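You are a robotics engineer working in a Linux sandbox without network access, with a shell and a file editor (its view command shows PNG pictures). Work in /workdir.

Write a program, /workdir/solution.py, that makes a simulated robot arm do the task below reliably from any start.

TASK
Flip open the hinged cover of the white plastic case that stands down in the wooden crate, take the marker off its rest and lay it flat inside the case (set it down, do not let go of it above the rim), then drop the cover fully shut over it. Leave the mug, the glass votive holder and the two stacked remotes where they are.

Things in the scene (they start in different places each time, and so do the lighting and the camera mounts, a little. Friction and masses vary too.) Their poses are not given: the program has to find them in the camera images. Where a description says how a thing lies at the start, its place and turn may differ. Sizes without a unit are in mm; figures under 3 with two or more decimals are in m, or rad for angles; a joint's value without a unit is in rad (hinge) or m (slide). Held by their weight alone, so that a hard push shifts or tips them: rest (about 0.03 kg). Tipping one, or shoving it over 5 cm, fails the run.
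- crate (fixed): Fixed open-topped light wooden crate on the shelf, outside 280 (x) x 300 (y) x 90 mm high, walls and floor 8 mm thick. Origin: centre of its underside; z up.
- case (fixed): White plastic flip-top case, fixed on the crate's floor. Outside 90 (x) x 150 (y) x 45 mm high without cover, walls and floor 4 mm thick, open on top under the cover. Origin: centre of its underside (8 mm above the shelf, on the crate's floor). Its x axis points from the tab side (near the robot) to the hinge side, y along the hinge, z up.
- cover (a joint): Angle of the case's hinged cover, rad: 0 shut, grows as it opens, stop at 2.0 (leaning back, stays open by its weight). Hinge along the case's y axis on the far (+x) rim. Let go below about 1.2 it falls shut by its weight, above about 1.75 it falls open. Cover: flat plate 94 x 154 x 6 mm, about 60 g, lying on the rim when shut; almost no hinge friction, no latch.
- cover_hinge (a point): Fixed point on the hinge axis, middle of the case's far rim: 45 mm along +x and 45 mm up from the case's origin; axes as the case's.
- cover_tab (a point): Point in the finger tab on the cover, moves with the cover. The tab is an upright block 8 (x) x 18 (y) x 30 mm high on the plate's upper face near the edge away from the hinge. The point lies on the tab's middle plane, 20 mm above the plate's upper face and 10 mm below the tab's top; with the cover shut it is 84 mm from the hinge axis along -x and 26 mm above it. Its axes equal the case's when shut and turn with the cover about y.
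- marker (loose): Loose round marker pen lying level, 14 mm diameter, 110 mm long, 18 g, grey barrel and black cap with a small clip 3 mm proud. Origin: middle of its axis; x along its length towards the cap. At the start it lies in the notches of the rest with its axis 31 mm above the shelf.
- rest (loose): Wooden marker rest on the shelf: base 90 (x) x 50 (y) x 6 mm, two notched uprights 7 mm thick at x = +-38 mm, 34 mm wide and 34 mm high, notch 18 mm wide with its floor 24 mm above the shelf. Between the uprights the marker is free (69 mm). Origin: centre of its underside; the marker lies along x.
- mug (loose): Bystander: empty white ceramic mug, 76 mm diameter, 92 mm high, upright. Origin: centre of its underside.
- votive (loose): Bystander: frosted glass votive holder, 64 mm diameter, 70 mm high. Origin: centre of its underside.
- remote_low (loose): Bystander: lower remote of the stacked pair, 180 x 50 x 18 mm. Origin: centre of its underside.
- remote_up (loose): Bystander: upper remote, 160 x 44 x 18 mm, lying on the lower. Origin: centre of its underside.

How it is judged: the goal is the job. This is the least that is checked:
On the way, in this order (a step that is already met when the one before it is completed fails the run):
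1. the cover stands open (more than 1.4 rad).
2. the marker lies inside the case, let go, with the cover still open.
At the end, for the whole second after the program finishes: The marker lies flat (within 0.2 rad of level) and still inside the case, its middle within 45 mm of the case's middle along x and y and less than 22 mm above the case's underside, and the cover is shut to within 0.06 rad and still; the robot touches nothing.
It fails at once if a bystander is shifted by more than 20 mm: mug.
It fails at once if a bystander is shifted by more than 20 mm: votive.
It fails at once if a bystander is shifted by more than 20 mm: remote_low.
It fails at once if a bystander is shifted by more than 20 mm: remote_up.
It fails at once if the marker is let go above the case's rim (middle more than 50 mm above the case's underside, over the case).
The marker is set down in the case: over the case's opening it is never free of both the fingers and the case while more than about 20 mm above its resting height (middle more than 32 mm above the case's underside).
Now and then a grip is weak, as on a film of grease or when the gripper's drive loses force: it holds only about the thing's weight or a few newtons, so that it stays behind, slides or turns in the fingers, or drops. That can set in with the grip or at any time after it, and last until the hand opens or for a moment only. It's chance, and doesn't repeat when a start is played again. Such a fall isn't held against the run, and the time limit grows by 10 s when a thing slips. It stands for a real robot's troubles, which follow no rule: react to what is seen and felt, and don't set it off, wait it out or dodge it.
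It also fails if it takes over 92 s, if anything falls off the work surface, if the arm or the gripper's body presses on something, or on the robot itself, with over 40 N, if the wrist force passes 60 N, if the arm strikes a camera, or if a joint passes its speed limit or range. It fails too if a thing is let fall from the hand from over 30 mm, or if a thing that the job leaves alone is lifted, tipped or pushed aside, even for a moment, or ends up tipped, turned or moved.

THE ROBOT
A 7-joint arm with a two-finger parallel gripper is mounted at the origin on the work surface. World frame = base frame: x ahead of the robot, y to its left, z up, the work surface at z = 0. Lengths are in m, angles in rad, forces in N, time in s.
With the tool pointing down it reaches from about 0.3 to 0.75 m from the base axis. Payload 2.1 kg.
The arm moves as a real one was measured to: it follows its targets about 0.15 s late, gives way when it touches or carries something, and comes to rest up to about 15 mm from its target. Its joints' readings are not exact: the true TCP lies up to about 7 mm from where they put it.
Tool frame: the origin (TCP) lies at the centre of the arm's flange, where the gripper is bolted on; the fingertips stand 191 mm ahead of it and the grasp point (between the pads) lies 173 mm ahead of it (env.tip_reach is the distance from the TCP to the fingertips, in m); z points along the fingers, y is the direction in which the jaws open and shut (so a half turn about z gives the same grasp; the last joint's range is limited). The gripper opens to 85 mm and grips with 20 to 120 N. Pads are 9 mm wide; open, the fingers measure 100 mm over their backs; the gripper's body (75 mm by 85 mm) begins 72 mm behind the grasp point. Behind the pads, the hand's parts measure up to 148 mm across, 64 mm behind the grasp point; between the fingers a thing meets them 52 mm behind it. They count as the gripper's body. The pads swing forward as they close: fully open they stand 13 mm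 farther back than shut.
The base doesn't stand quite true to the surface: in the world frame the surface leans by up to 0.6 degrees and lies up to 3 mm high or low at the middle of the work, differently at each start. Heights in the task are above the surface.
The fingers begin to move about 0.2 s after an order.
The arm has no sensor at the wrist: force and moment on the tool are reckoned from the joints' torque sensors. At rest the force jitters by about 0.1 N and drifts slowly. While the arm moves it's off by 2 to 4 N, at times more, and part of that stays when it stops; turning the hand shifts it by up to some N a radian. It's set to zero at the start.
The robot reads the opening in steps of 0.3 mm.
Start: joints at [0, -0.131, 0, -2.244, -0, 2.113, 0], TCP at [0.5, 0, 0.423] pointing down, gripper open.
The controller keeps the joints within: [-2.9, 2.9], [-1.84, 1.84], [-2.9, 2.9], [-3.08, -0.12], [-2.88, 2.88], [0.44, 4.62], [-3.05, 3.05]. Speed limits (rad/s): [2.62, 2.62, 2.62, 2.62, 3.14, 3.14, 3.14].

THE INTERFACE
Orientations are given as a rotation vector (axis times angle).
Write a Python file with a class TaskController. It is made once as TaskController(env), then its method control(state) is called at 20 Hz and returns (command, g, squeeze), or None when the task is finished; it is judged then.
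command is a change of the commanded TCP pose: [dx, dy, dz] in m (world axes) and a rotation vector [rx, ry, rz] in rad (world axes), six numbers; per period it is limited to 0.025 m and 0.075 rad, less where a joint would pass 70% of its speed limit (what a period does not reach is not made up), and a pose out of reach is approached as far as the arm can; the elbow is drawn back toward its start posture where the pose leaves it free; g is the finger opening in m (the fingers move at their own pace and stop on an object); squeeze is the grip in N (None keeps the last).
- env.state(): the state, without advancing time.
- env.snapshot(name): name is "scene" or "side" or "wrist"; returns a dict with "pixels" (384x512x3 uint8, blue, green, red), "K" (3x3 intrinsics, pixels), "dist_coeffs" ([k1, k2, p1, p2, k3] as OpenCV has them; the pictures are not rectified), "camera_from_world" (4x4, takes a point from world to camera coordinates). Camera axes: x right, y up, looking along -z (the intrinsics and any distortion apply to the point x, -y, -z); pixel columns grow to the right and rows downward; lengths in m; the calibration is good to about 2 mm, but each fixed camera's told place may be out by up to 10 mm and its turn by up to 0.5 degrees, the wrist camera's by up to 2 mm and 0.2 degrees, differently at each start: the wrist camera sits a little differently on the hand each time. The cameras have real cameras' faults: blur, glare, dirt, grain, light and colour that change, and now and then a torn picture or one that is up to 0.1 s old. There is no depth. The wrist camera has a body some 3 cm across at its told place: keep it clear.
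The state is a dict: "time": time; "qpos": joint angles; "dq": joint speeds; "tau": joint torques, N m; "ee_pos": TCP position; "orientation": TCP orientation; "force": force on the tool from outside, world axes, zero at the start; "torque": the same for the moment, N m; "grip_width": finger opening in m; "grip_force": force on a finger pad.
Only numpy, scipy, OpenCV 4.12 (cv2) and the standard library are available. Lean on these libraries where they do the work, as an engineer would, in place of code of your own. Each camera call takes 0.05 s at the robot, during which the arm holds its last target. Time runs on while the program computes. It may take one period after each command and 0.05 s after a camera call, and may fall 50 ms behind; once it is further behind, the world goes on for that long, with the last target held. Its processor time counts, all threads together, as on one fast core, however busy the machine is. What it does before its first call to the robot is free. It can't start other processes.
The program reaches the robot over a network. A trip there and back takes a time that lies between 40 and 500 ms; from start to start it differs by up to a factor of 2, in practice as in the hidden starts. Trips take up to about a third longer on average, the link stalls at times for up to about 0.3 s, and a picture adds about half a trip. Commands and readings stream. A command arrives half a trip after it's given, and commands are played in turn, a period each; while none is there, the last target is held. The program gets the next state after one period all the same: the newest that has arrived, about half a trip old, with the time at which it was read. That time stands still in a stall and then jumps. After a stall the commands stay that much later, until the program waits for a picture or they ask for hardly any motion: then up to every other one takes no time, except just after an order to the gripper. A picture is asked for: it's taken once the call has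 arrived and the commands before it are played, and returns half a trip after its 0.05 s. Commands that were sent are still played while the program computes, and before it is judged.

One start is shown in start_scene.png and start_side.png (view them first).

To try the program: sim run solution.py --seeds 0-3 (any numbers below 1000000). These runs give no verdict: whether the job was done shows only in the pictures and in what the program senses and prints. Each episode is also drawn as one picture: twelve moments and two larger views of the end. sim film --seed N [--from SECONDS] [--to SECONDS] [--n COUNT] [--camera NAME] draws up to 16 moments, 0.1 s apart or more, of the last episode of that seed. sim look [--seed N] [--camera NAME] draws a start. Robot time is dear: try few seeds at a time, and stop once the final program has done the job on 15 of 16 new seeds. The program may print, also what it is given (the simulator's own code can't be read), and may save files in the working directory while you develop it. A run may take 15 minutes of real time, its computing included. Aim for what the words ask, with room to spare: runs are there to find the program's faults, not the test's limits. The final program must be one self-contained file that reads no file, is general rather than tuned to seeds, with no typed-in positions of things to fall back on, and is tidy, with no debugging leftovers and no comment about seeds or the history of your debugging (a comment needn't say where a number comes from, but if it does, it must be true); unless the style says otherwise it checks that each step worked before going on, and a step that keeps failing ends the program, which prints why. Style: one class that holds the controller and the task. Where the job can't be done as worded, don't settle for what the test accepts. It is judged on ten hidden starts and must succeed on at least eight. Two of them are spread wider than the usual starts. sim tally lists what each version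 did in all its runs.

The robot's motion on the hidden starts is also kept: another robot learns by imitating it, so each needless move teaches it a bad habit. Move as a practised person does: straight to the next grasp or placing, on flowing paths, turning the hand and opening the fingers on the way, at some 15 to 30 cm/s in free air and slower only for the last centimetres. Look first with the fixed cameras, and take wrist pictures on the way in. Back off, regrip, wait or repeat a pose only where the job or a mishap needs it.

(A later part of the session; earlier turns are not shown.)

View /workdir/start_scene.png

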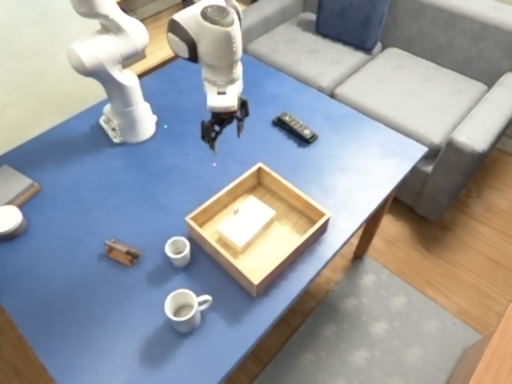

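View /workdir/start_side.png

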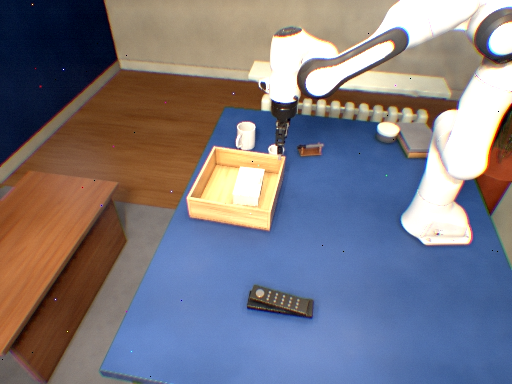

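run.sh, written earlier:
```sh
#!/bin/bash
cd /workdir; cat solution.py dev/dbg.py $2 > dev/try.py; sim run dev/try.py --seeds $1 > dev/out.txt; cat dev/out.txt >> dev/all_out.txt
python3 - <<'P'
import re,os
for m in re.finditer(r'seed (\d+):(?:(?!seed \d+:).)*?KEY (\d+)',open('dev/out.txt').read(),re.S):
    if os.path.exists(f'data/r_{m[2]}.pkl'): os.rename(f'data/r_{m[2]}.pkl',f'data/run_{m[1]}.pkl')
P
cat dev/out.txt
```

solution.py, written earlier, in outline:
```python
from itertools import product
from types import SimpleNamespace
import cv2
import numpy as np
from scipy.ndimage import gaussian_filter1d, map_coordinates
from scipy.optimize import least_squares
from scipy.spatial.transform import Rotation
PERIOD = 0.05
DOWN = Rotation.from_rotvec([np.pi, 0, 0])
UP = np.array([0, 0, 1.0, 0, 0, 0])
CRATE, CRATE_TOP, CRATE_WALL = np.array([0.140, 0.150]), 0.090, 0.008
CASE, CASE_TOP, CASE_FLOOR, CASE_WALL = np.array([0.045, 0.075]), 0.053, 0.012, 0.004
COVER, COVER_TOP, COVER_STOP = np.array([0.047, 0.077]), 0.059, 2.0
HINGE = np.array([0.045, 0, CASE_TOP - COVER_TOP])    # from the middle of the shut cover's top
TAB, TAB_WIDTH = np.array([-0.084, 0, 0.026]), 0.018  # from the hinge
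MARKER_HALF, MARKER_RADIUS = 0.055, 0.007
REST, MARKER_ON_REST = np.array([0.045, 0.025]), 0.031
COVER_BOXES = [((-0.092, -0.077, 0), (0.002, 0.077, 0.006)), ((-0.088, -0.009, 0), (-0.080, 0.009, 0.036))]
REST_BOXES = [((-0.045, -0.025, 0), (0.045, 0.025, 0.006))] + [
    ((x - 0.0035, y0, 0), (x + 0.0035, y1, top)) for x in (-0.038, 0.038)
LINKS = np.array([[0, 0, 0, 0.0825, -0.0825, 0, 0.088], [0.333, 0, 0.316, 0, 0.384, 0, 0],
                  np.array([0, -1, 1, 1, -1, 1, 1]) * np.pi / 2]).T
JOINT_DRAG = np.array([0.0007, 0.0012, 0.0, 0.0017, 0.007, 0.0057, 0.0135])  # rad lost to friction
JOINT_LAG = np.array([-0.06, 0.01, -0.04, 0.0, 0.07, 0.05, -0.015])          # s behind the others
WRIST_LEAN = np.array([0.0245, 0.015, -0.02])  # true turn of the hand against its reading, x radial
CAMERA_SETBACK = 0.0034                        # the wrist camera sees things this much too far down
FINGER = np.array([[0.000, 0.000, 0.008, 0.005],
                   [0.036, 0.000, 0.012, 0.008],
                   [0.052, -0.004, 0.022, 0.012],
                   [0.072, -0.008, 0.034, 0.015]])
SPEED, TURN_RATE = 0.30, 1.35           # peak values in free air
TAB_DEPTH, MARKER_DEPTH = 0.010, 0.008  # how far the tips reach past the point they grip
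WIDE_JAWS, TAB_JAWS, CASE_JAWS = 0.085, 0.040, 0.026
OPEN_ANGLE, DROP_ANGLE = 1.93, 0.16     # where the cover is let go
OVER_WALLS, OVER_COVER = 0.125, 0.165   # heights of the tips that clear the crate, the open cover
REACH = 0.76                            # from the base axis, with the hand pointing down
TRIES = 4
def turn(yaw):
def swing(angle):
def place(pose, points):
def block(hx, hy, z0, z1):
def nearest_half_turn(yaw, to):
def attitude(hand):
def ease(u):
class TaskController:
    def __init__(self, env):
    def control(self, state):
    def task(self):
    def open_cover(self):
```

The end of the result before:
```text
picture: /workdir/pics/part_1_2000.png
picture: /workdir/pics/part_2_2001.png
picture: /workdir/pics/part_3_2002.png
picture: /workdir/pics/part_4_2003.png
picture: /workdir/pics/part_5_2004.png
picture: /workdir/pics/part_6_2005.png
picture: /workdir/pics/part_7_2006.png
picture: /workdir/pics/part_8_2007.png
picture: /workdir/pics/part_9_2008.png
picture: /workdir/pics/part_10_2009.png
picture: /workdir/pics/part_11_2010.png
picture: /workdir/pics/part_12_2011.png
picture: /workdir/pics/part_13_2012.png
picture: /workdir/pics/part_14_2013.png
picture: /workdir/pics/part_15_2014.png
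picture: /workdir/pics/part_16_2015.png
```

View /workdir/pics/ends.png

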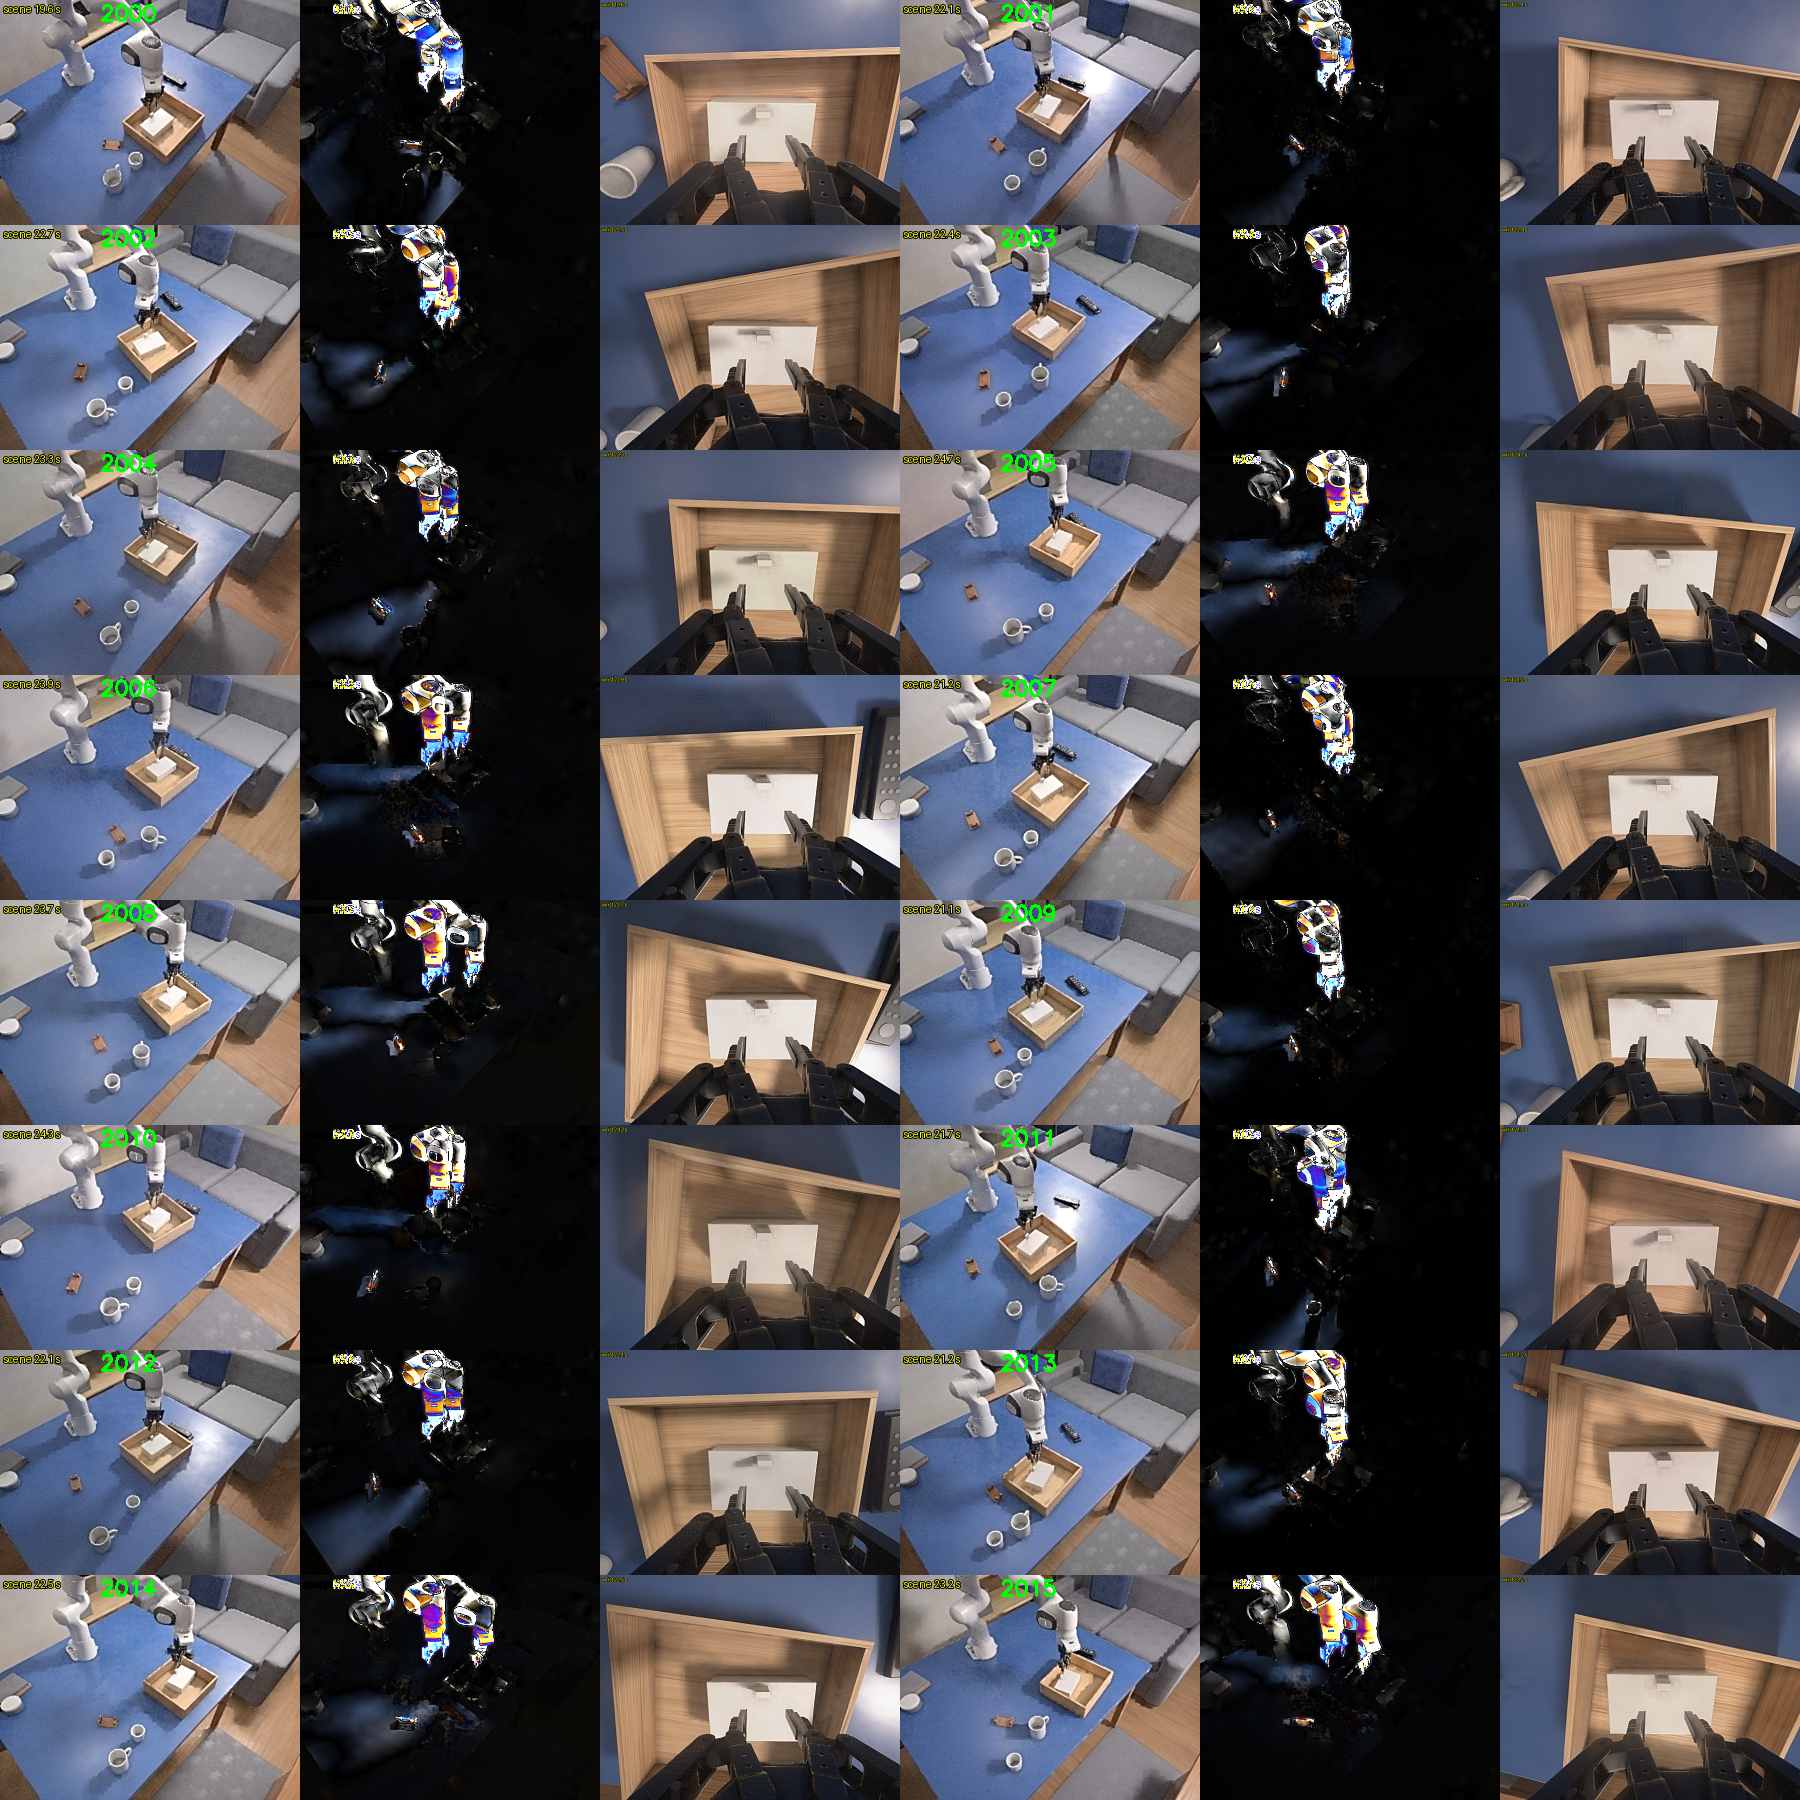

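```bash
cd /workdir && python3 - <<'E'
import cv2,numpy as np,re,glob
ims=[]
for l in open('dev/films.txt'):
    p=l.split()[-1]; im=cv2.imread(p); h,w=im.shape[:2]
    if not ims: print(im.shape)
    r=cv2.resize(im[:,:w//2] if w/h<3.5 else im[:,:w//4],(440,330),interpolation=cv2.INTER_AREA); cv2.putText(r,p[-8:-4],(200,20),0,.7,(0,255,0),2); ims.append(r)
cv2.imwrite('pics/open.png',np.vstack([np.hstack(ims[i:i+4]) for i in range(0,16,4)]))
rows=[]
for s,(x,y) in {2000:(122,162),2011:(100,165),2004:(95,160),2014:(115,155)}.items():
    im=cv2.imread(sorted(glob.glob(f'pics/film_*_{s}.png'))[0]); a=im[0:225,0:300]; b=im[450:675,900:1200]
    rows.append(np.hstack([cv2.resize(z[y-35:y+35,x-40:x+40],None,fx=5,fy=5,interpolation=cv2.INTER_CUBIC) for z in(a,b)]))
cv2.imwrite('pics/zoom.png',np.vstack([np.hstack(rows[:2]),np.hstack(rows[2:])]))
E
```

View /workdir/pics/open.png

View /workdir/pics/zoom.png

```text
(450, 1200, 3)
```

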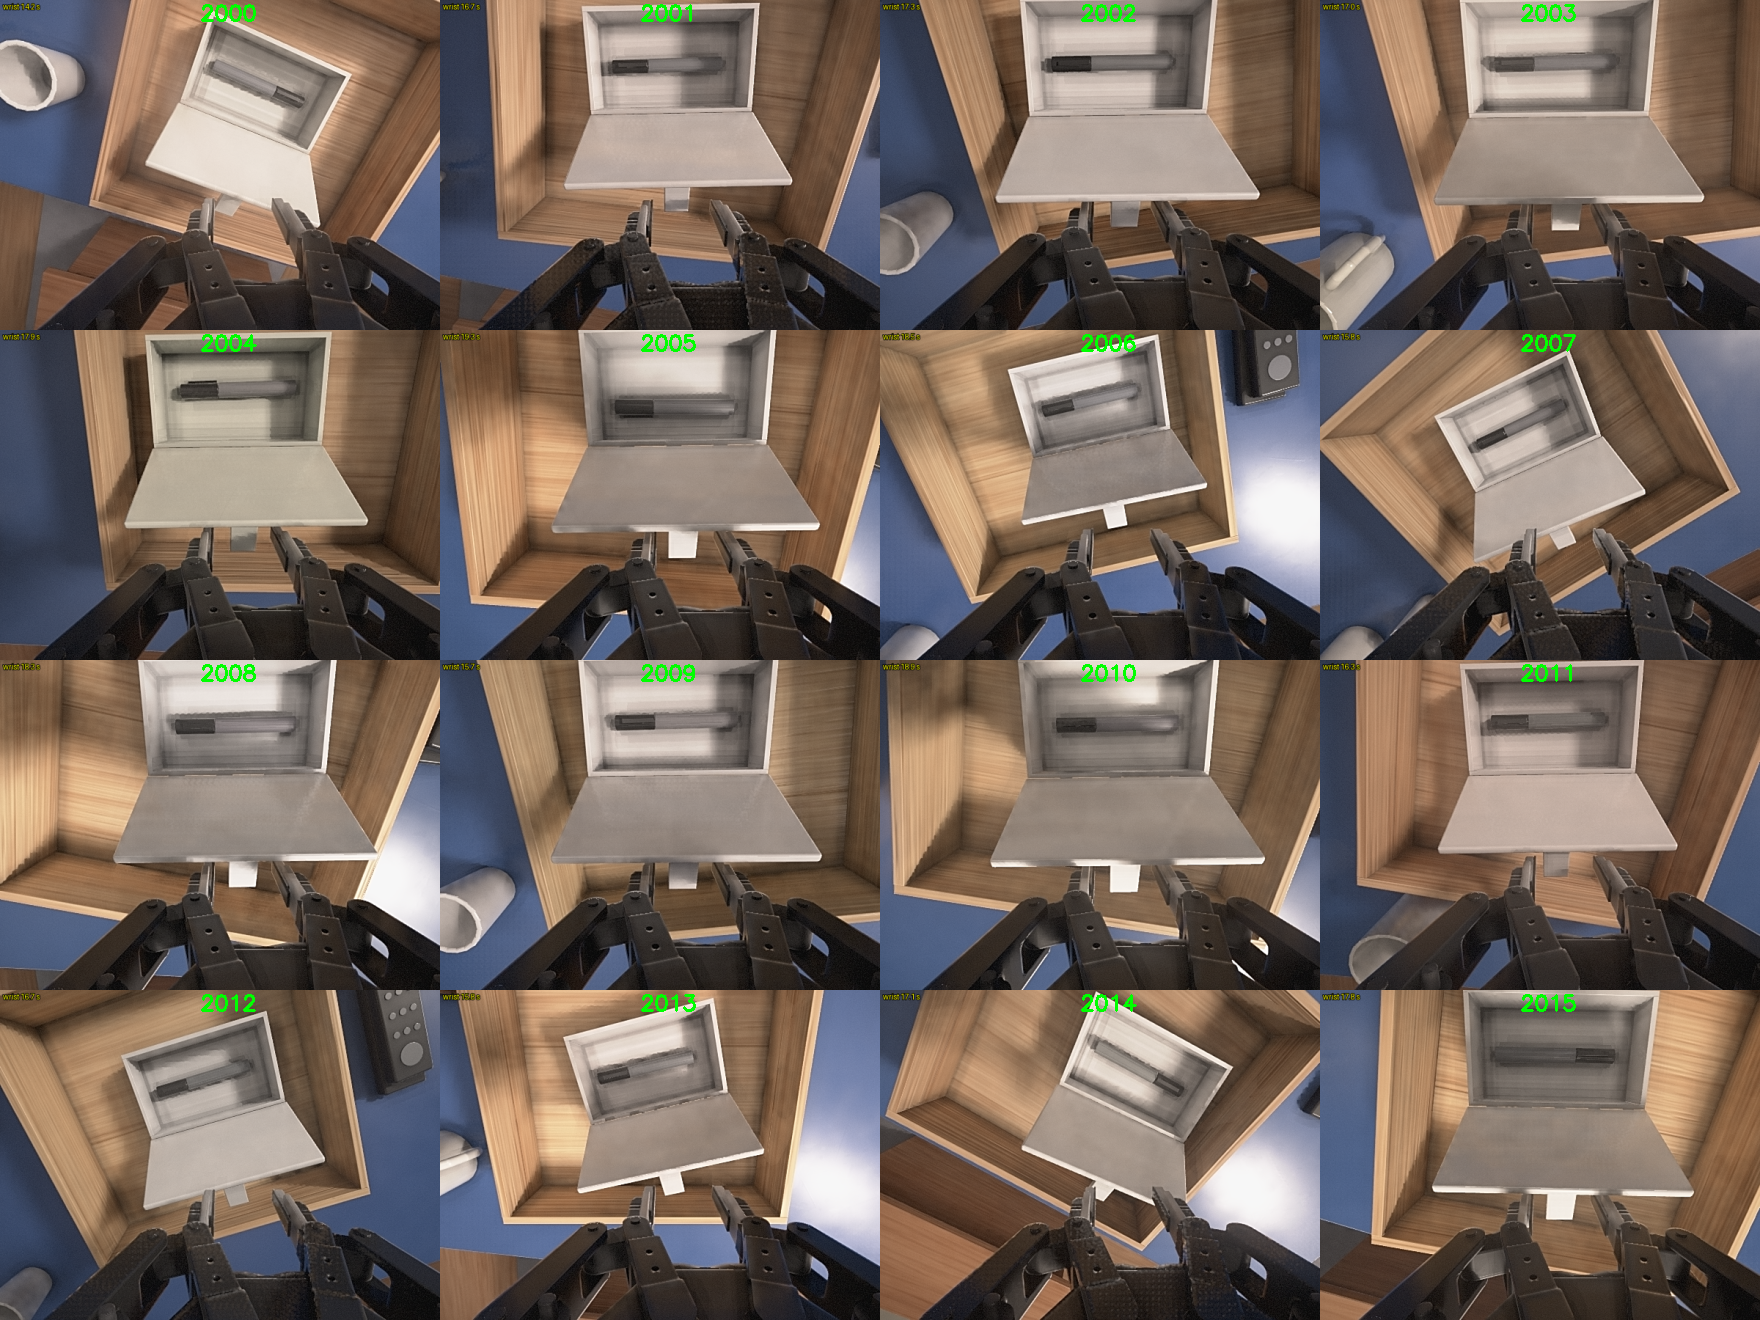

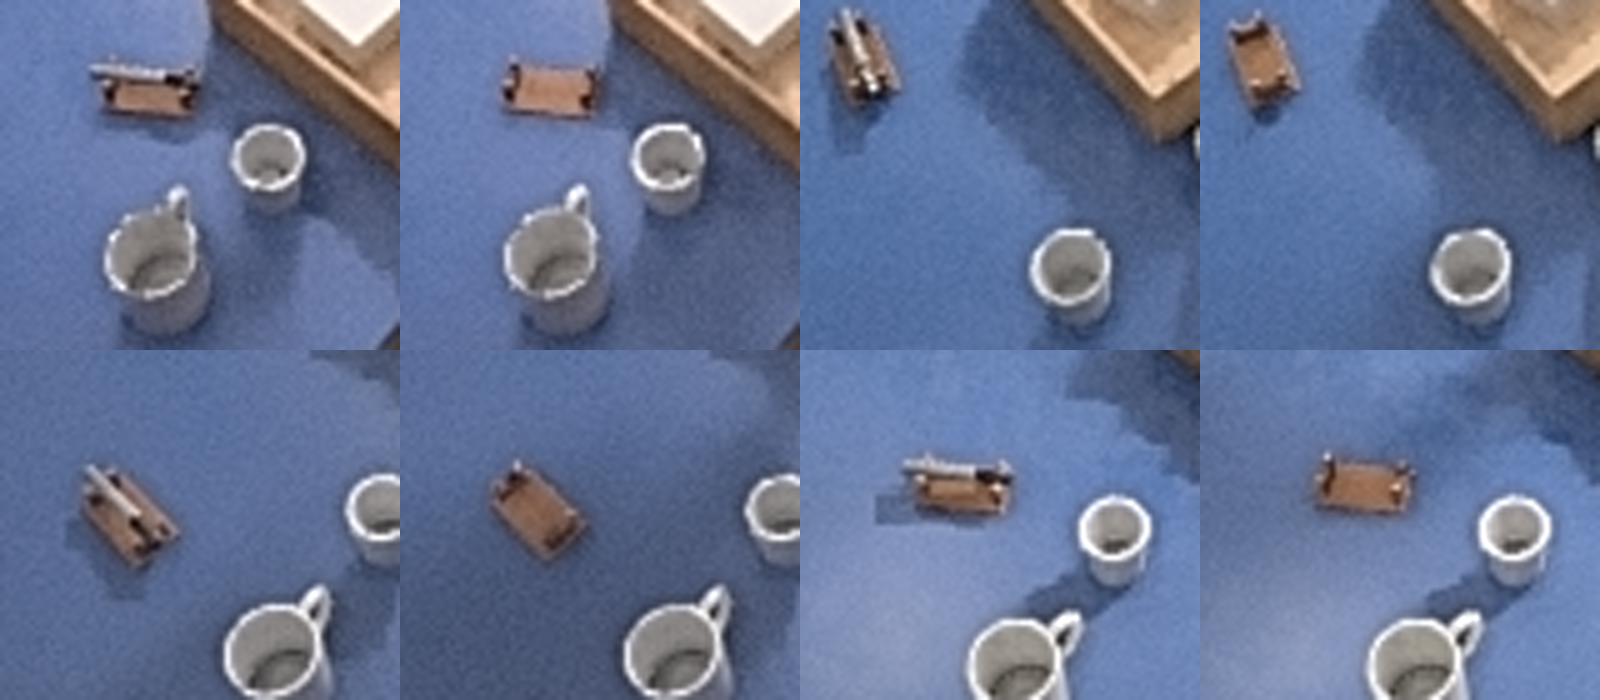

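```bash
cd /workdir && sim film --seed 2004 --from 8.4 --to 12.4 --n 16 --camera wrist | tee dev/f.txt; cp $(awk '{print $2}' dev/f.txt) pics/a.png; sim tally | tail -25
```

View /workdir/pics/a.png

```text
picture: /workdir/pics/part_17_2004.png
versions 1-3: 91 runs
version 4, dev/try.py: 3 runs, on seeds 2-4; peak wrist force 12 N, highest fall 0 mm, largest shift of a thing to be left alone 0 mm
version 5, dev/try.py: 3 runs, on seeds 5-7; peak wrist force 11 N, highest fall 0 mm, largest shift of a thing to be left alone 0 mm
version 6, dev/try.py: 6 runs, on seeds 0-5; peak wrist force 19 N, highest fall 3 mm, largest shift of a thing to be left alone 5 mm
version 7, dev/try.py: 5 runs, on seeds 6-10; peak wrist force 57 N, highest fall 0 mm, largest shift of a thing to be left alone 5 mm
version 8, dev/try.py: 9 runs, on seeds 11-19; peak wrist force 8 N, highest fall 132 mm, largest shift of a thing to be left alone 1 mm
version 9, dev/try.py: 6 runs, on seeds 17-22; peak wrist force 15 N, highest fall 102 mm, largest shift of a thing to be left alone 4 mm
version 10, dev/try.py: 4 runs, on seeds 12-14,23; peak wrist force 16 N, highest fall 1 mm, largest shift of a thing to be left alone 0 mm
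version 11, solution.py: 8 runs, on seeds 1000-1007; peak wrist force 24 N, highest fall 8 mm, largest shift of a thing to be left alone 7 mm
version 12, dev/try.py: 4 runs, on seeds 73,1004,1007,2005; peak wrist force 24 N, highest fall 0 mm, largest shift of a thing to be left alone 0 mm
version 13, dev/try.py: 1 runs, on seeds 12; peak wrist force 17 N, highest fall 0 mm, largest shift of a thing to be left alone 0 mm
version 14, dev/try.py: 2 runs, on seeds 30-31; peak wrist force 14 N, highest fall 84 mm, largest shift of a thing to be left alone 0 mm
version 15, solution.py as it stands: 16 runs, on seeds 2000-2015; peak wrist force 24 N, highest fall 4 mm, largest shift of a thing to be left alone 11 mm
```

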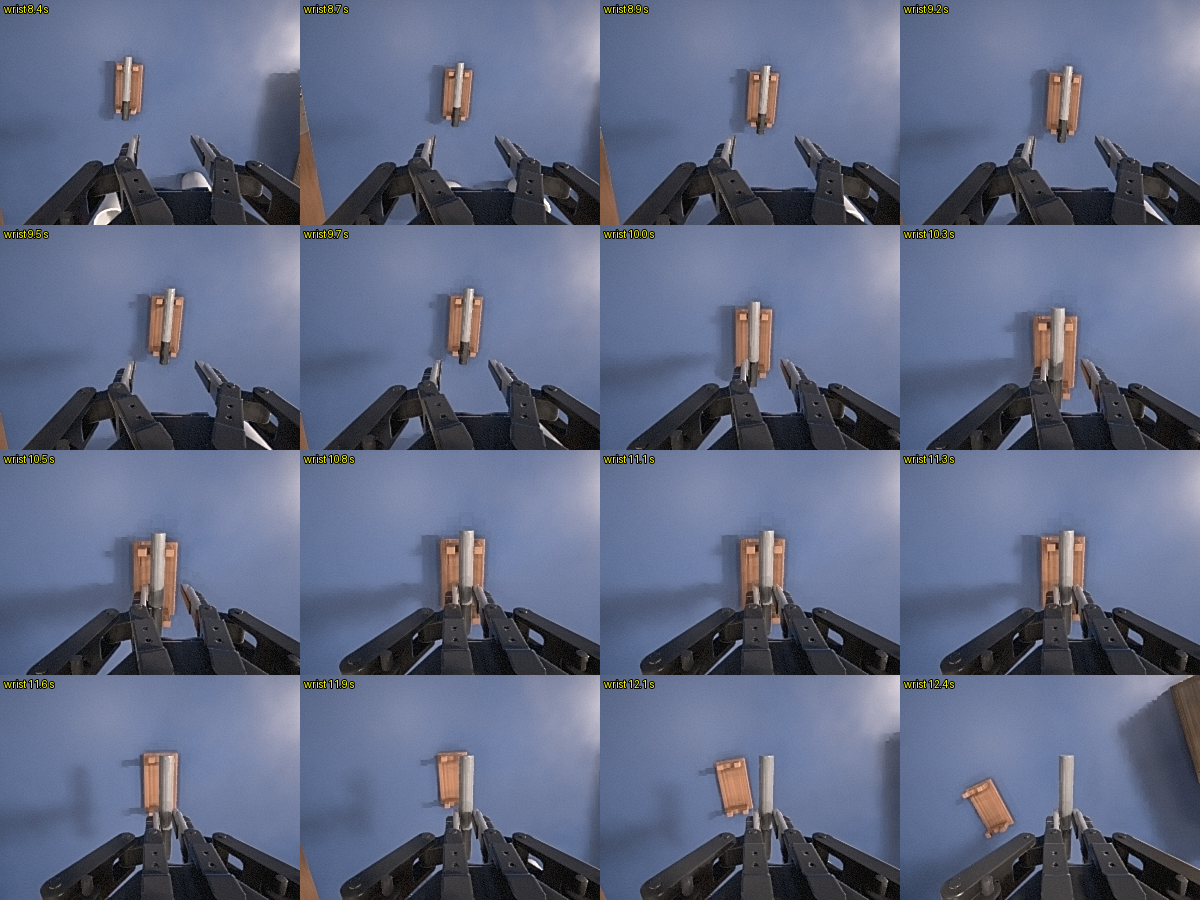

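```bash
cd /workdir && dev/run.sh 2004,2014; python3 - <<'E'
import pickle,numpy as np,sys
sys.path.insert(0,'.')
from solution import *
np.set_printoptions(precision=1,suppress=True,linewidth=200)
for s in(2004,2014):
    d=pickle.load(open(f'data/run_{s}.pkl','rb')); ev=[e for e in d['ev'] if e[0]=='find_marker'][0]; m=ev[4]; t0=ev[1]; print(s,t0,m)
    for st,plan,bias,hand,jaws,tg in d['log']:
        if t0-.9<st['time']<t0+2.6: R=turn(m[3]); print('%.2f'%st['time'],(hand[:3]-m[:3])@R*1000,(plan[:3]-m[:3])@R*1000,bias[:3]@R*1000,(hand[3:]-plan[3:])*100,round(st['grip_width']*1000,1),st['force']@R)
E
```

```text
seed 2004: ran (23.34 s, 0.11 s of it while the program computed)
  peaks (forces smoothed over 0.04 s; joint_speed as a share of its limit): {'wrist_N': 11.4, 'joint_speed': 0.5}
  printed:
    KEY 44924561
    0.60 survey True 
    2.07 find_cover [0.512  0.1194 0.0602 0.0689] 
    2.88 arrive True [-2.3 -1.8  2.7]
    3.43 grip True (array([-0.9,  0.9, -1.1]), 0.0169)
    5.73 release True ('', 0.0254)
    9.28 find_marker [ 0.4701 -0.3385  0.0358 -0.0306  0.    ] 
    9.28 lies_in_case False 
    9.28 plan_grasp (array([ 0.4701, -0.3385,  0.0278, -0.0306,  0.    ,  0.    ]), 0.032, np.float64(0.0)) 
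    10.32 arrive True [-3.3 -0.5  1.7]
    10.88 grip True (array([-0.6, -0. , -1.1]), 0.0113)
    14.83 touch_down True [-0.2634 -0.5193  1.5831]
    15.33 release True ('', 0.0212)
    18.06 marker_in_case 0.8496379852294922 
    18.41 arrive True [-0.6 -0.3 -3.2]
    18.93 grip True (array([ 1.5,  0.2, -1. ]), 0.0169)
    21.04 release True ('', 0.0228)
    21.97 find_cover [0.5119 0.1197 0.0599 0.0683] 
    21.97 judge_cover False 
    Done: the marker lies in the shut case.
seed 2014: ran (22.44 s, 0.11 s of it while the program computed)
  peaks (forces smoothed over 0.04 s; joint_speed as a share of its limit): {'wrist_N': 20.54, 'joint_speed': 0.43}
  printed:
    KEY 41848174
    0.43 survey True 
    2.12 find_cover [0.6175 0.226  0.0583 0.1295] 
    3.13 arrive True [-2.2 -0.9 -3.8]
    3.68 grip True (array([-0.3, -1.3, -2.5]), 0.0172)
    5.71 release True ('', 0.0206)
    9.14 find_marker [ 0.5131 -0.2354  0.0273  0.6249  0.    ] 
    9.14 lies_in_case False 
    9.14 plan_grasp (array([ 0.5131, -0.2354,  0.0193,  0.6249,  0.    ,  0.    ]), 0.032, np.float64(0.0)) 
    10.34 arrive True [-3.   0.6  2.2]
    10.88 grip True (array([-1.3,  1.6,  1.5]), 0.0116)
    14.62 touch_down True [-1.2741 -1.8464  2.5425]
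    15.03 release True ('', 0.0192)
    17.67 marker_in_case 0.9768640398979187 
    17.67 arrive True [-2.   3.5  1.9]
    18.17 grip True (array([-2.6, -1.3, -4.2]), 0.0169)
    20.22 release True ('', 0.0243)
    21.11 find_cover [0.6175 0.2256 0.0587 0.135 ] 
    21.11 judge_cover False 
    Done: the marker lies in the shut case.
seed 2004 drawn, picture: /workdir/pics/film_160_2004.png
seed 2014 drawn, picture: /workdir/pics/film_160_2014.png
2 run
2004 9.275 [ 0.5 -0.3  0.  -0.   0. ]
8.43 [ 21.   43.9 130.9] [ 19.9 -16.7  92.3] [-3.6 -0.1 -2. ] [ 1.4 -0.  -0.4] 54.7 [-0.3  3.4 -0.9]
8.47 [ 19.4  32.1 130.5] [ 19.9 -16.7  85.4] [-3.6 -0.1 -2. ] [ 1.2 -0.2 -0.6] 59.8 [ 0.3  1.5 -1.3]
8.52 [ 18.4  23.  130. ] [ 19.9 -16.7  80.8] [-3.5 -0.1 -2. ] [ 1.  -0.4 -0.7] 60.1 [-0.   1.5 -0. ]
8.58 [ 17.2  10.4 129. ] [ 19.9 -16.7  79.2] [-3.3 -0.1 -2. ] [ 0.8 -0.5 -0.9] 60.1 [-0.9  1.3 -2. ]
8.62 [ 16.6   3.8 128.3] [ 19.9 -16.7  79.2] [-2.9 -0.1 -2. ] [ 0.6 -0.6 -1. ] 60.1 [-1.6  2.8  0.2]
8.68 [ 15.8  -3.6 126.7] [ 19.9 -16.7  79.2] [-2.5 -0.3 -2. ] [ 0.4 -0.6 -1. ] 60.1 [ 0.2  1.3 -1.1]
8.72 [ 14.8  -7.3 124.4] [ 19.9 -16.7  79.2] [-1.9 -1.1 -2. ] [ 0.2 -0.4 -0.8] 60.1 [-0.3  0.9 -0.7]
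8.78 [ 13.6 -10.5 120. ] [ 19.9 -16.7  79.2] [-1.2 -1.8 -2. ] [ 0.1 -0.2 -0.5] 60.1 [-0.6  2.5 -0. ]
8.82 [ 14.8 -16.7  70.9] [ 19.4 -16.3  79. ] [-0.4 -1.8 -0.8] [0.1 1.4 0.2] 60.1 [-0.2  1.2 -0.4]
9.32 [ 15.7 -17.7  72. ] [ 16.8 -14.1  77.8] [ 0.2 -1.6  0.3] [0.9 1.2 0.1] 60.1 [ 0.9  1.1 -2. ]
9.37 [ 16.2 -18.4  72.6] [ 12.8 -10.8  74.8] [ 0.5 -1.3  1.1] [2.  1.  0.1] 60.1 [ 0.4  0.1 -3. ]
9.41 [ 16.5 -18.8  73. ] [ 8.8 -7.4 69.9] [ 0.9 -1.   1.7] [3.2 1.  0. ] 60.1 [ 0.3  1.  -1.7]
9.46 [ 16.5 -18.9  73.1] [ 4.8 -4.  63.3] [ 1.1 -0.8  2.2] [4.4 0.9 0. ] 60.1 [ 0.1  1.  -1.7]
9.53 [ 16.6 -18.8  73. ] [ 1.3 -1.1 55.9] [ 1.1 -0.8  2.6] [5.5 0.9 0. ] 60.1 [-0.6  1.  -1.6]
9.57 [ 16.8 -18.6  73.1] [ 0.  -0.  48.4] [ 1.1 -0.8  2.6] [5.9 0.9 0. ] 60.1 [-0.1  1.  -1.8]
9.63 [ 17.  -18.5  73.4] [ 0.   0.  40.9] [ 1.1 -0.8  2.6] [5.9 0.9 0. ] 58.7 [ 0.   1.1 -2.3]
9.68 [ 16.8 -18.   73.4] [ 0.   0.  33.4] [ 1.1 -0.7  2.6] [5.7 0.8 0.1] 51.6 [-0.4  0.3 -0.6]
9.72 [ 16.  -17.1  72.5] [ 0.   0.  25.9] [ 1.1 -0.7  2.6] [5.1 0.8 0.1] 45.4 [-0.3 -0.8 -0.5]
9.78 [ 13.7 -14.6  68.8] [ 0.   0.  18.4] [ 1.1 -0.7  2.6] [3.9 0.6 0.1] 36.7 [1.  0.8 1.5]
9.82 [ 11.3 -11.9  64.2] [ 0.  0. 11.] [ 1.1 -0.7  2.6] [3.  0.6 0.1] 32.4 [ 1.1  0.  -0.5]
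9.88 [ 8.  -8.1 57. ] [0.  0.  3.9] [ 1.1 -0.7  2.6] [2.2 0.7 0.2] 32.1 [ 0.2 -0.2 -1.1]
9.92 [ 5.1 -4.9 50.5] [ 0.   0.  -1.8] [ 1.1 -0.7  2.6] [1.9 0.7 0.3] 31.9 [-1.3  0.1 -0.2]
9.97 [ 1.9 -1.3 41.3] [ 0.   0.  -5.6] [ 1.  -0.6  2.6] [2.  0.8 0.4] 31.9 [-1.2  2.4 -0.9]
10.03 [ 0.1  0.4 33.7] [ 0.   0.  -7.5] [ 1.  -0.7  2.6] [2.1 0.8 0.4] 31.9 [ 0.7  2.1 -1.3]
10.08 [-1.1  0.9 25.2] [ 0.  0. -8.] [ 1.2 -0.8  2.6] [2.1 0.8 0.3] 31.9 [-0.1  1.5  0.9]
10.13 [-1.5  0.5 18. ] [ 0.  0. -8.] [ 1.4 -0.9  2.6] [2.1 0.8 0.2] 31.9 [-0.1 -0.3  1.7]
10.18 [-1.8  0.  12. ] [ 0.  0. -8.] [ 1.6 -0.9  2.6] [2.  0.8 0.1] 31.9 [ 0.1  1.7 -0.5]
10.23 [-2.2 -0.5  3.9] [ 0.  0. -8.] [ 1.9 -0.8  2.6] [2.  1.  0.1] 31.9 [ 0.2 -0.3 -1.1]
10.28 [-2.6 -0.6 -1.3] [ 0.  0. -8.] [ 2.1 -0.7  2.6] [2.  1.1 0.1] 31.9 [-1.2  0.7  0.5]
10.32 [-3.3 -0.5 -6.3] [ 0.  0. -8.] [ 2.1 -0.7  2.6] [2.  1.2 0.1] 31.9 [-3.7  0.4 -1.5]
10.37 [-3.7 -0.2 -9.1] [ 0.  0. -8.] [ 2.1 -0.7  2.6] [2.  1.4 0.2] 31.9 [-1.7  2.2 -1.3]
10.43 [ -4.    0.2 -10.8] [ 0.  0. -8.] [ 2.1 -0.7  2.6] [2.  1.5 0.4] 31.9 [-0.7  0.8 -1.7]
10.48 [ -3.5   0.2 -10.5] [ 0.  0. -8.] [ 2.1 -0.7  2.6] [2.  1.4 0.4] 31.9 [-0.9  0.5 -1.4]
10.52 [ -3.    0.1 -10.2] [ 0.  0. -8.] [ 2.1 -0.7  2.6] [2.  1.3 0.4] 31.9 [-1.   1.1 -1.4]
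10.55 [-2.3 -0.1 -9.8] [ 0.  0. -8.] [ 2.1 -0.7  2.6] [2.1 1.1 0.4] 31.9 [-0.7  0.7 -1.1]
10.63 [-1.2 -0.1 -9.3] [ 0.  0. -8.] [ 2.1 -0.7  2.6] [2.1 0.9 0.4] 31.9 [-0.3  0.5 -1.9]
10.68 [-0.9 -0.1 -9.2] [ 0.  0. -8.] [ 2.1 -0.7  2.6] [2.1 0.9 0.4] 31.6 [-0.8  0.4 -2. ]
10.72 [-0.8  0.  -9.2] [ 0.  0. -8.] [ 2.1 -0.7  2.6] [2.1 0.8 0.5] 24.8 [-0.4  1.  -2.4]
10.78 [-0.8  0.1 -9.3] [ 0.  0. -8.] [ 2.1 -0.7  2.6] [2.  0.8 0.6] 17.2 [-0.7  1.  -2.6]
10.83 [-0.7  0.  -9.2] [ 0.  0. -8.] [ 2.1 -0.7  2.6] [2.  0.7 0.6] 11.3 [-1.1  0.8 -1.8]
10.88 [-0.6 -0.  -9.1] [ 0.   0.  -7.6] [ 2.2 -0.7  2.8] [2.  0.6 0.7] 11.3 [-1.6  1.7 -3. ]
10.93 [-0.5  0.1 -9.2] [ 0.   0.  -5.3] [ 2.3 -0.7  3. ] [1.9 0.6 0.7] 11.3 [-2.1  1.7 -2.4]
10.98 [-0.5  0.1 -9.2] [0.  0.  0.1] [ 2.3 -0.7  3.1] [1.9 0.6 0.8] 11.3 [-1.9  2.2 -1.8]
11.01 [-0.4  0.1 -9.2] [0.  0.  8.5] [ 2.4 -0.7  3.2] [1.9 0.6 0.8] 11.3 [-1.4  2.1 -1.9]
11.07 [-0.3  0.2 -9.2] [ 0.   0.  18.5] [ 2.4 -0.7  3.3] [1.9 0.5 0.9] 11.3 [-1.   2.6 -1.4]
11.12 [-0.2  0.3 -9.2] [ 0.   0.  28.7] [ 2.4 -0.8  3.3] [1.8 0.5 0.9] 11.3 [-0.4  2.5 -1.9]
11.15 [-0.1  0.3 -9.2] [ 0.   0.  38.9] [ 2.4 -0.8  3.3] [1.8 0.4 1. ] 11.3 [ 0.2  2.5 -2.1]
11.23 [ 0.4  0.3 -8.7] [ 0.  0. 49.] [ 2.3 -0.8  3.3] [1.8 0.3 1. ] 11.3 [-0.2  2.7 -3.1]
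11.28 [ 1.   0.1 -7.7] [ 0.   0.1 59.2] [ 2.1 -0.8  3.3] [1.9 0.1 0.9] 11.3 [-1.5  2.4 -3.2]
11.32 [ 2.4 -0.6 -4.6] [ 0.   0.5 69.3] [ 1.8 -0.7  3.3] [ 2.1 -0.2  0.6] 11.3 [-0.8  1.2 -4.9]
11.36 [ 3.1 -1.  -1.1] [ 0.1  1.6 78.5] [ 1.4 -0.6  3.3] [ 2.4 -0.3  0.5] 11.3 [-0.4  2.6 -5.9]
11.43 [ 4.6 -1.6 11.3] [ 0.2  3.5 85. ] [ 0.9 -0.3  3.3] [ 2.8 -0.3  0.3] 11.3 [-1.6  0.  -5.5]
11.46 [ 5.1 -1.7 16.7] [ 0.4  6.6 88.3] [ 0.3 -0.1  3.3] [ 3.8 -0.3  0.3] 11.3 [-0.5  1.4 -4.2]
11.53 [ 6.3 -1.7 35. ] [ 0.7 11.1 89.1] [-0.3  0.   3.3] [ 5.1 -0.4  0.4] 11.3 [-1.3  0.4 -1.7]
11.58 [ 6.4 -1.4 48. ] [ 1.  17.  89.2] [-0.9  0.1  3.3] [ 6.9 -0.5  0.5] 11.3 [ 0.4 -1.2 -2. ]
11.62 [ 6.1 -1.  58.5] [ 1.5 24.4 89.2] [-1.3  0.   3.3] [ 9.2 -0.6  0.5] 11.3 [-0.6  0.2 -1.9]
11.68 [ 5.  -0.2 72.1] [ 2.  33.3 89.2] [-1.6  0.   3.3] [11.8 -0.7  0.6] 11.3 [-0.1  1.7 -1.8]
11.72 [ 4.3  0.3 79. ] [ 2.7 43.7 89.2] [-1.8  0.   3.3] [14.9 -0.8  0.6] 11.3 [ 0.1  1.3 -0.7]
11.78 [ 3.7  1.6 89.9] [ 3.4 55.4 89.2] [-1.9  0.   3.3] [17.8 -1.   0.5] 11.3 [ 0.9  1.3 -1.9]
11.83 [ 3.9  3.  94.7] [ 4.2 68.3 89.2] [-2.1  0.   3.3] [20.9 -1.3  0.4] 11.3 [-1.   1.1 -0.6]
2014 9.1417 [ 0.5 -0.2  0.   0.6  0. ]
8.28 [ 76.8  43.8 133.3] [ 18.3  10.7 122.9] [-2.  -1.2  2.4] [-7.6 -3.   0.5] 48.5 [4.1 1.4 2.3]
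8.33 [ 64.5  36.1 133.6] [ 17.3  10.1 115.6] [-2.  -1.2  2.7] [-6.3 -2.7  0.5] 57.2 [3.3 2.7 1.5]
8.38 [ 55.   30.  133.9] [ 16.9   9.8 108.3] [-2.  -1.2  2.7] [-5.3 -2.5  0.5] 59.8 [2.4 0.3 0.7]
8.43 [ 46.4  24.5 134. ] [ 16.8   9.7 101. ] [-2.  -1.2  2.7] [-4.4 -2.3  0.4] 60.1 [1.5 0.3 0.1]
8.48 [ 38.9  19.8 134. ] [16.8  9.7 94.1] [-2.  -1.2  2.7] [-3.5 -2.   0.3] 60.1 [2.4 1.  1.2]
8.53 [ 33.8  16.5 134. ] [16.8  9.7 89.4] [-2.  -1.2  2.7] [-2.9 -1.9  0.2] 60.1 [ 1.2 -0.1  1.3]
8.58 [ 28.3  13.1 133.9] [16.8  9.7 87.8] [-2.1 -1.1  2.7] [-2.2 -1.8  0.2] 60.1 [ 1.5 -0.   1.8]
8.63 [ 24.3  11.7 132.8] [16.8  9.7 87.7] [-2.3 -1.   2.7] [-1.8 -1.7  0.3] 60.1 [1.2 0.8 3. ]
8.68 [ 21.4  11.6 130.6] [16.8  9.7 87.7] [-2.5 -0.9  2.7] [-1.6 -1.4  0.7] 60.1 [2.6 0.1 2.6]
8.72 [ 18.6  11.5 126.2] [16.8  9.7 87.7] [-2.6 -1.1  2.7] [-1.3 -1.2  0.9] 60.1 [4.8 0.3 3.2]
8.78 [ 16.6  11.2 118.7] [16.8  9.7 87.7] [-2.5 -1.3  2.7] [-1.1 -0.9  1. ] 60.1 [ 3.3 -1.3  3. ]
8.82 [14.2 12.2 83.7] [16.1  9.4 87.5] [-2.1 -1.7  3.3] [-0.6  0.5  1.8] 60.1 [2.  0.9 3.1]
9.19 [14.3 11.8 84.4] [13.1  7.6 86.5] [-1.8 -2.1  3.8] [-0.6  0.4  1.8] 60.1 [2.6 1.  0.1]
9.24 [14.2 11.5 85. ] [ 9.2  5.3 84. ] [-1.5 -2.3  4.1] [-0.5  0.3  1.7] 60.1 [1.9 0.6 0.5]
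9.29 [14.1 11.2 85.4] [ 5.3  3.  79.7] [-1.3 -2.5  4.3] [-0.4  0.2  1.6] 60.1 [2.3 0.8 0.9]
9.34 [14.1 11.1 85.7] [ 1.6  0.9 73.7] [-1.1 -2.7  4.4] [-0.3  0.2  1.6] 60.1 [2.  1.3 1.1]
9.39 [14.1 11.  85.8] [ 0.   0.  66.6] [-1.  -2.8  4.5] [-0.3  0.2  1.6] 60.1 [2.2 1.2 1. ]
9.44 [13.7 10.8 85.8] [ 0.   0.  59.1] [-0.9 -2.8  4.5] [-0.2  0.1  1.6] 57.5 [2.6 0.8 1. ]
9.48 [12.8 10.1 85.8] [ 0.   0.  51.6] [-0.9 -2.8  4.5] [-0.2  0.1  1.6] 51.6 [3.5 0.8 1.7]
9.53 [10.8  8.3 85.5] [ 0.   0.  44.1] [-0.9 -2.8  4.5] [-0.2  0.   1.4] 44.0 [3.3 1.5 3.6]
9.59 [ 7.2  5.1 83.5] [ 0.   0.  36.6] [-0.8 -2.9  4.5] [-0.3 -0.1  1.2] 35.2 [2.4 2.7 3.4]
9.63 [ 4.1  2.7 80.3] [ 0.   0.  29.1] [-0.8 -2.9  4.5] [-0.4 -0.1  0.9] 32.1 [ 3.4 -0.7  4.9]
9.69 [-0.3 -0.1 73.1] [ 0.   0.  21.6] [-0.8 -2.9  4.5] [-0.6 -0.   0.7] 31.9 [1.7 0.5 3.9]
9.74 [-3.  -1.4 65. ] [ 0.   0.  14.1] [-0.7 -3.   4.5] [-0.7  0.1  0.7] 31.9 [2.6 1.6 2.6]
9.79 [-4.3 -1.9 56. ] [0.  0.  6.9] [-0.3 -3.   4.5] [-0.7  0.3  0.6] 31.9 [ 2.1 -1.2  2.6]
9.79 [-4.3 -1.9 56. ] [0.  0.  0.7] [-0.1 -3.1  4.5] [-0.7  0.3  0.6] 31.9 [ 2.1 -1.2  2.6]
9.79 [-4.3 -1.9 56. ] [ 0.   0.  -3.9] [ 0.2 -3.1  4.5] [-0.7  0.3  0.6] 31.9 [ 2.1 -1.2  2.6]
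9.94 [-2.8 -1.3 29.1] [ 0.   0.  -6.6] [ 0.4 -2.9  4.5] [-0.1  0.7  0.6] 31.9 [ 2.6 -0.1  1.7]
9.99 [-2.  -1.2 21.4] [ 0.   0.  -7.8] [ 0.6 -2.7  4.5] [0.1 0.8 0.5] 31.9 [2.6 1.2 0.3]
10.03 [-1.8 -1.2 16.2] [ 0.  0. -8.] [ 0.6 -2.6  4.5] [0.2 0.9 0.5] 31.9 [ 2.   1.  -0.3]
10.09 [-1.7 -1.4 10.6] [ 0.  0. -8.] [ 0.7 -2.4  4.5] [0.3 0.9 0.4] 31.9 [1.5 1.6 1.6]
10.14 [-1.9 -1.5  6.5] [ 0.  0. -8.] [ 0.8 -2.3  4.5] [0.3 0.9 0.4] 31.9 [2.6 0.4 2.2]
10.18 [-2.1 -1.4  3.3] [ 0.  0. -8.] [ 1.  -2.2  4.5] [0.3 1.  0.5] 31.9 [3.  2.  3.9]
10.24 [-2.5 -0.8 -0.9] [ 0.  0. -8.] [ 1.3 -2.2  4.5] [0.3 1.1 0.6] 31.9 [2.6 0.9 1.9]
10.29 [-2.8 -0.1 -3.8] [ 0.  0. -8.] [ 1.5 -2.3  4.5] [0.3 1.2 0.9] 31.9 [ 3.3 -0.6  1.7]
10.34 [-3.   0.6 -5.8] [ 0.  0. -8.] [ 1.5 -2.3  4.5] [0.4 1.3 1.1] 31.9 [ 3.1 -0.7  0.5]
10.39 [-2.9  1.1 -6.6] [ 0.  0. -8.] [ 1.5 -2.3  4.5] [0.4 1.3 1.2] 31.9 [ 2.7 -0.6 -0.3]
10.44 [-2.7  1.2 -6.6] [ 0.  0. -8.] [ 1.5 -2.3  4.5] [0.4 1.2 1.2] 31.9 [ 2.7 -0.6  0.6]
10.49 [-2.4  1.3 -6.6] [ 0.  0. -8.] [ 1.5 -2.3  4.5] [0.4 1.2 1.2] 31.9 [ 3.1 -0.6  0.4]
10.54 [-2.1  1.4 -6.6] [ 0.  0. -8.] [ 1.5 -2.3  4.5] [0.5 1.1 1.2] 31.9 [ 2.1 -0.6  1. ]
10.59 [-1.9  1.6 -6.6] [ 0.  0. -8.] [ 1.5 -2.3  4.5] [0.5 1.1 1.3] 31.9 [ 2.7 -0.9  1.1]
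10.64 [-1.7  1.7 -6.7] [ 0.  0. -8.] [ 1.5 -2.3  4.5] [0.5 1.1 1.3] 31.9 [ 2.6 -0.2  1.2]
10.69 [-1.6  1.8 -6.7] [ 0.  0. -8.] [ 1.5 -2.3  4.5] [0.5 1.  1.3] 31.6 [2.4 0.1 0.9]
10.74 [-1.5  1.8 -6.7] [ 0.  0. -8.] [ 1.5 -2.3  4.5] [0.5 1.  1.3] 24.8 [ 2.4 -0.2  1.1]
10.78 [-1.5  1.9 -6.7] [ 0.  0. -8.] [ 1.5 -2.3  4.5] [0.5 1.  1.4] 19.7 [ 2.4 -0.1  0.5]
10.83 [-1.5  1.8 -6.7] [ 0.  0. -8.] [ 1.5 -2.3  4.5] [0.4 0.9 1.4] 11.6 [2.  1.3 3.9]
10.88 [-1.3  1.6 -6.5] [ 0.   0.  -7.7] [ 1.7 -2.5  4.3] [0.4 0.8 1.4] 11.6 [ 2.  -0.1 -0.3]
10.93 [-1.3  1.6 -6.6] [ 0.   0.  -5.4] [ 1.9 -2.7  4.1] [0.4 0.8 1.4] 11.6 [ 2.   0.4 -0.5]
10.98 [-1.2  1.6 -6.6] [ 0.   0.  -0.1] [ 2.  -2.9  3.9] [0.4 0.8 1.4] 11.6 [2.5 0.3 0.3]
11.04 [-1.2  1.7 -6.6] [0.  0.  8.3] [ 2.1 -3.1  3.8] [0.4 0.7 1.4] 11.6 [2.7 0.5 0.5]
11.07 [-1.1  1.7 -6.6] [ 0.   0.  18.6] [ 2.2 -3.2  3.7] [0.4 0.7 1.4] 11.8 [2.7 0.2 0. ]
11.13 [-1.1  1.7 -6.6] [ 0.   0.  29.2] [ 2.3 -3.3  3.7] [0.3 0.6 1.5] 13.0 [ 2.6  0.8 -0. ]
11.19 [-0.9  1.8 -6.6] [ 0.   0.  39.8] [ 2.3 -3.4  3.7] [0.4 0.6 1.5] 13.0 [1.6 1.2 0.1]
11.24 [-0.6  1.6 -6.4] [ 0.   0.  50.4] [ 2.3 -3.5  3.7] [0.4 0.6 1.5] 13.3 [ 1.6  0.6 -0.6]
11.29 [ 0.1  0.7 -5.3] [ 0.  0. 61.] [ 2.2 -3.5  3.7] [0.4 0.4 1.2] 13.3 [ 2.8  1.9 -0.6]
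11.32 [ 0.6 -0.1 -4.1] [ 0.2  0.2 71.6] [ 2.1 -3.4  3.7] [0.3 0.3 1. ] 13.3 [ 2.6  1.8 -0.6]
11.39 [ 2.4 -2.6  3.3] [ 0.8  0.7 81.8] [ 1.8 -3.   3.7] [ 0.2 -0.1  0.5] 13.3 [ 0.4  0.3 -1.4]
11.44 [ 3.4 -3.8 11.7] [ 1.9  1.7 90.1] [ 1.3 -2.4  3.7] [-0.1 -0.2  0.4] 13.3 [ 2.9  1.  -1.6]
11.49 [ 4.4 -4.8 22.7] [ 3.9  3.4 95.3] [ 0.8 -1.9  3.7] [-0.6 -0.3  0.4] 13.3 [ 2.   1.6 -0.2]
11.53 [ 5.  -5.3 31. ] [ 6.7  5.9 97.4] [ 0.3 -1.3  3.7] [-1.4 -0.4  0.4] 13.3 [1.8 1.5 0.2]
11.59 [ 5.8 -5.5 48.7] [10.6  9.3 97.7] [-0.3 -0.8  3.7] [-2.5 -0.6  0.4] 13.3 [ 3.2  1.6 -0.7]
11.64 [ 5.9 -5.  61.9] [15.5 13.7 97.7] [-0.8 -0.5  3.7] [-3.9 -0.7  0.5] 13.3 [ 1.2 -0.1  1. ]
11.66 [ 5.8 -4.7 66.2] [21.6 19.  97.7] [-1.2 -0.2  3.7] [-5.7 -0.7  0.5] 13.3 [3.4 0.  1.1]
11.73 [ 5.2 -3.  83.8] [28.7 25.4 97.7] [-1.4 -0.   3.7] [-7.7 -0.8  0.5] 13.3 [-0.3 -0.1  1.5]
```

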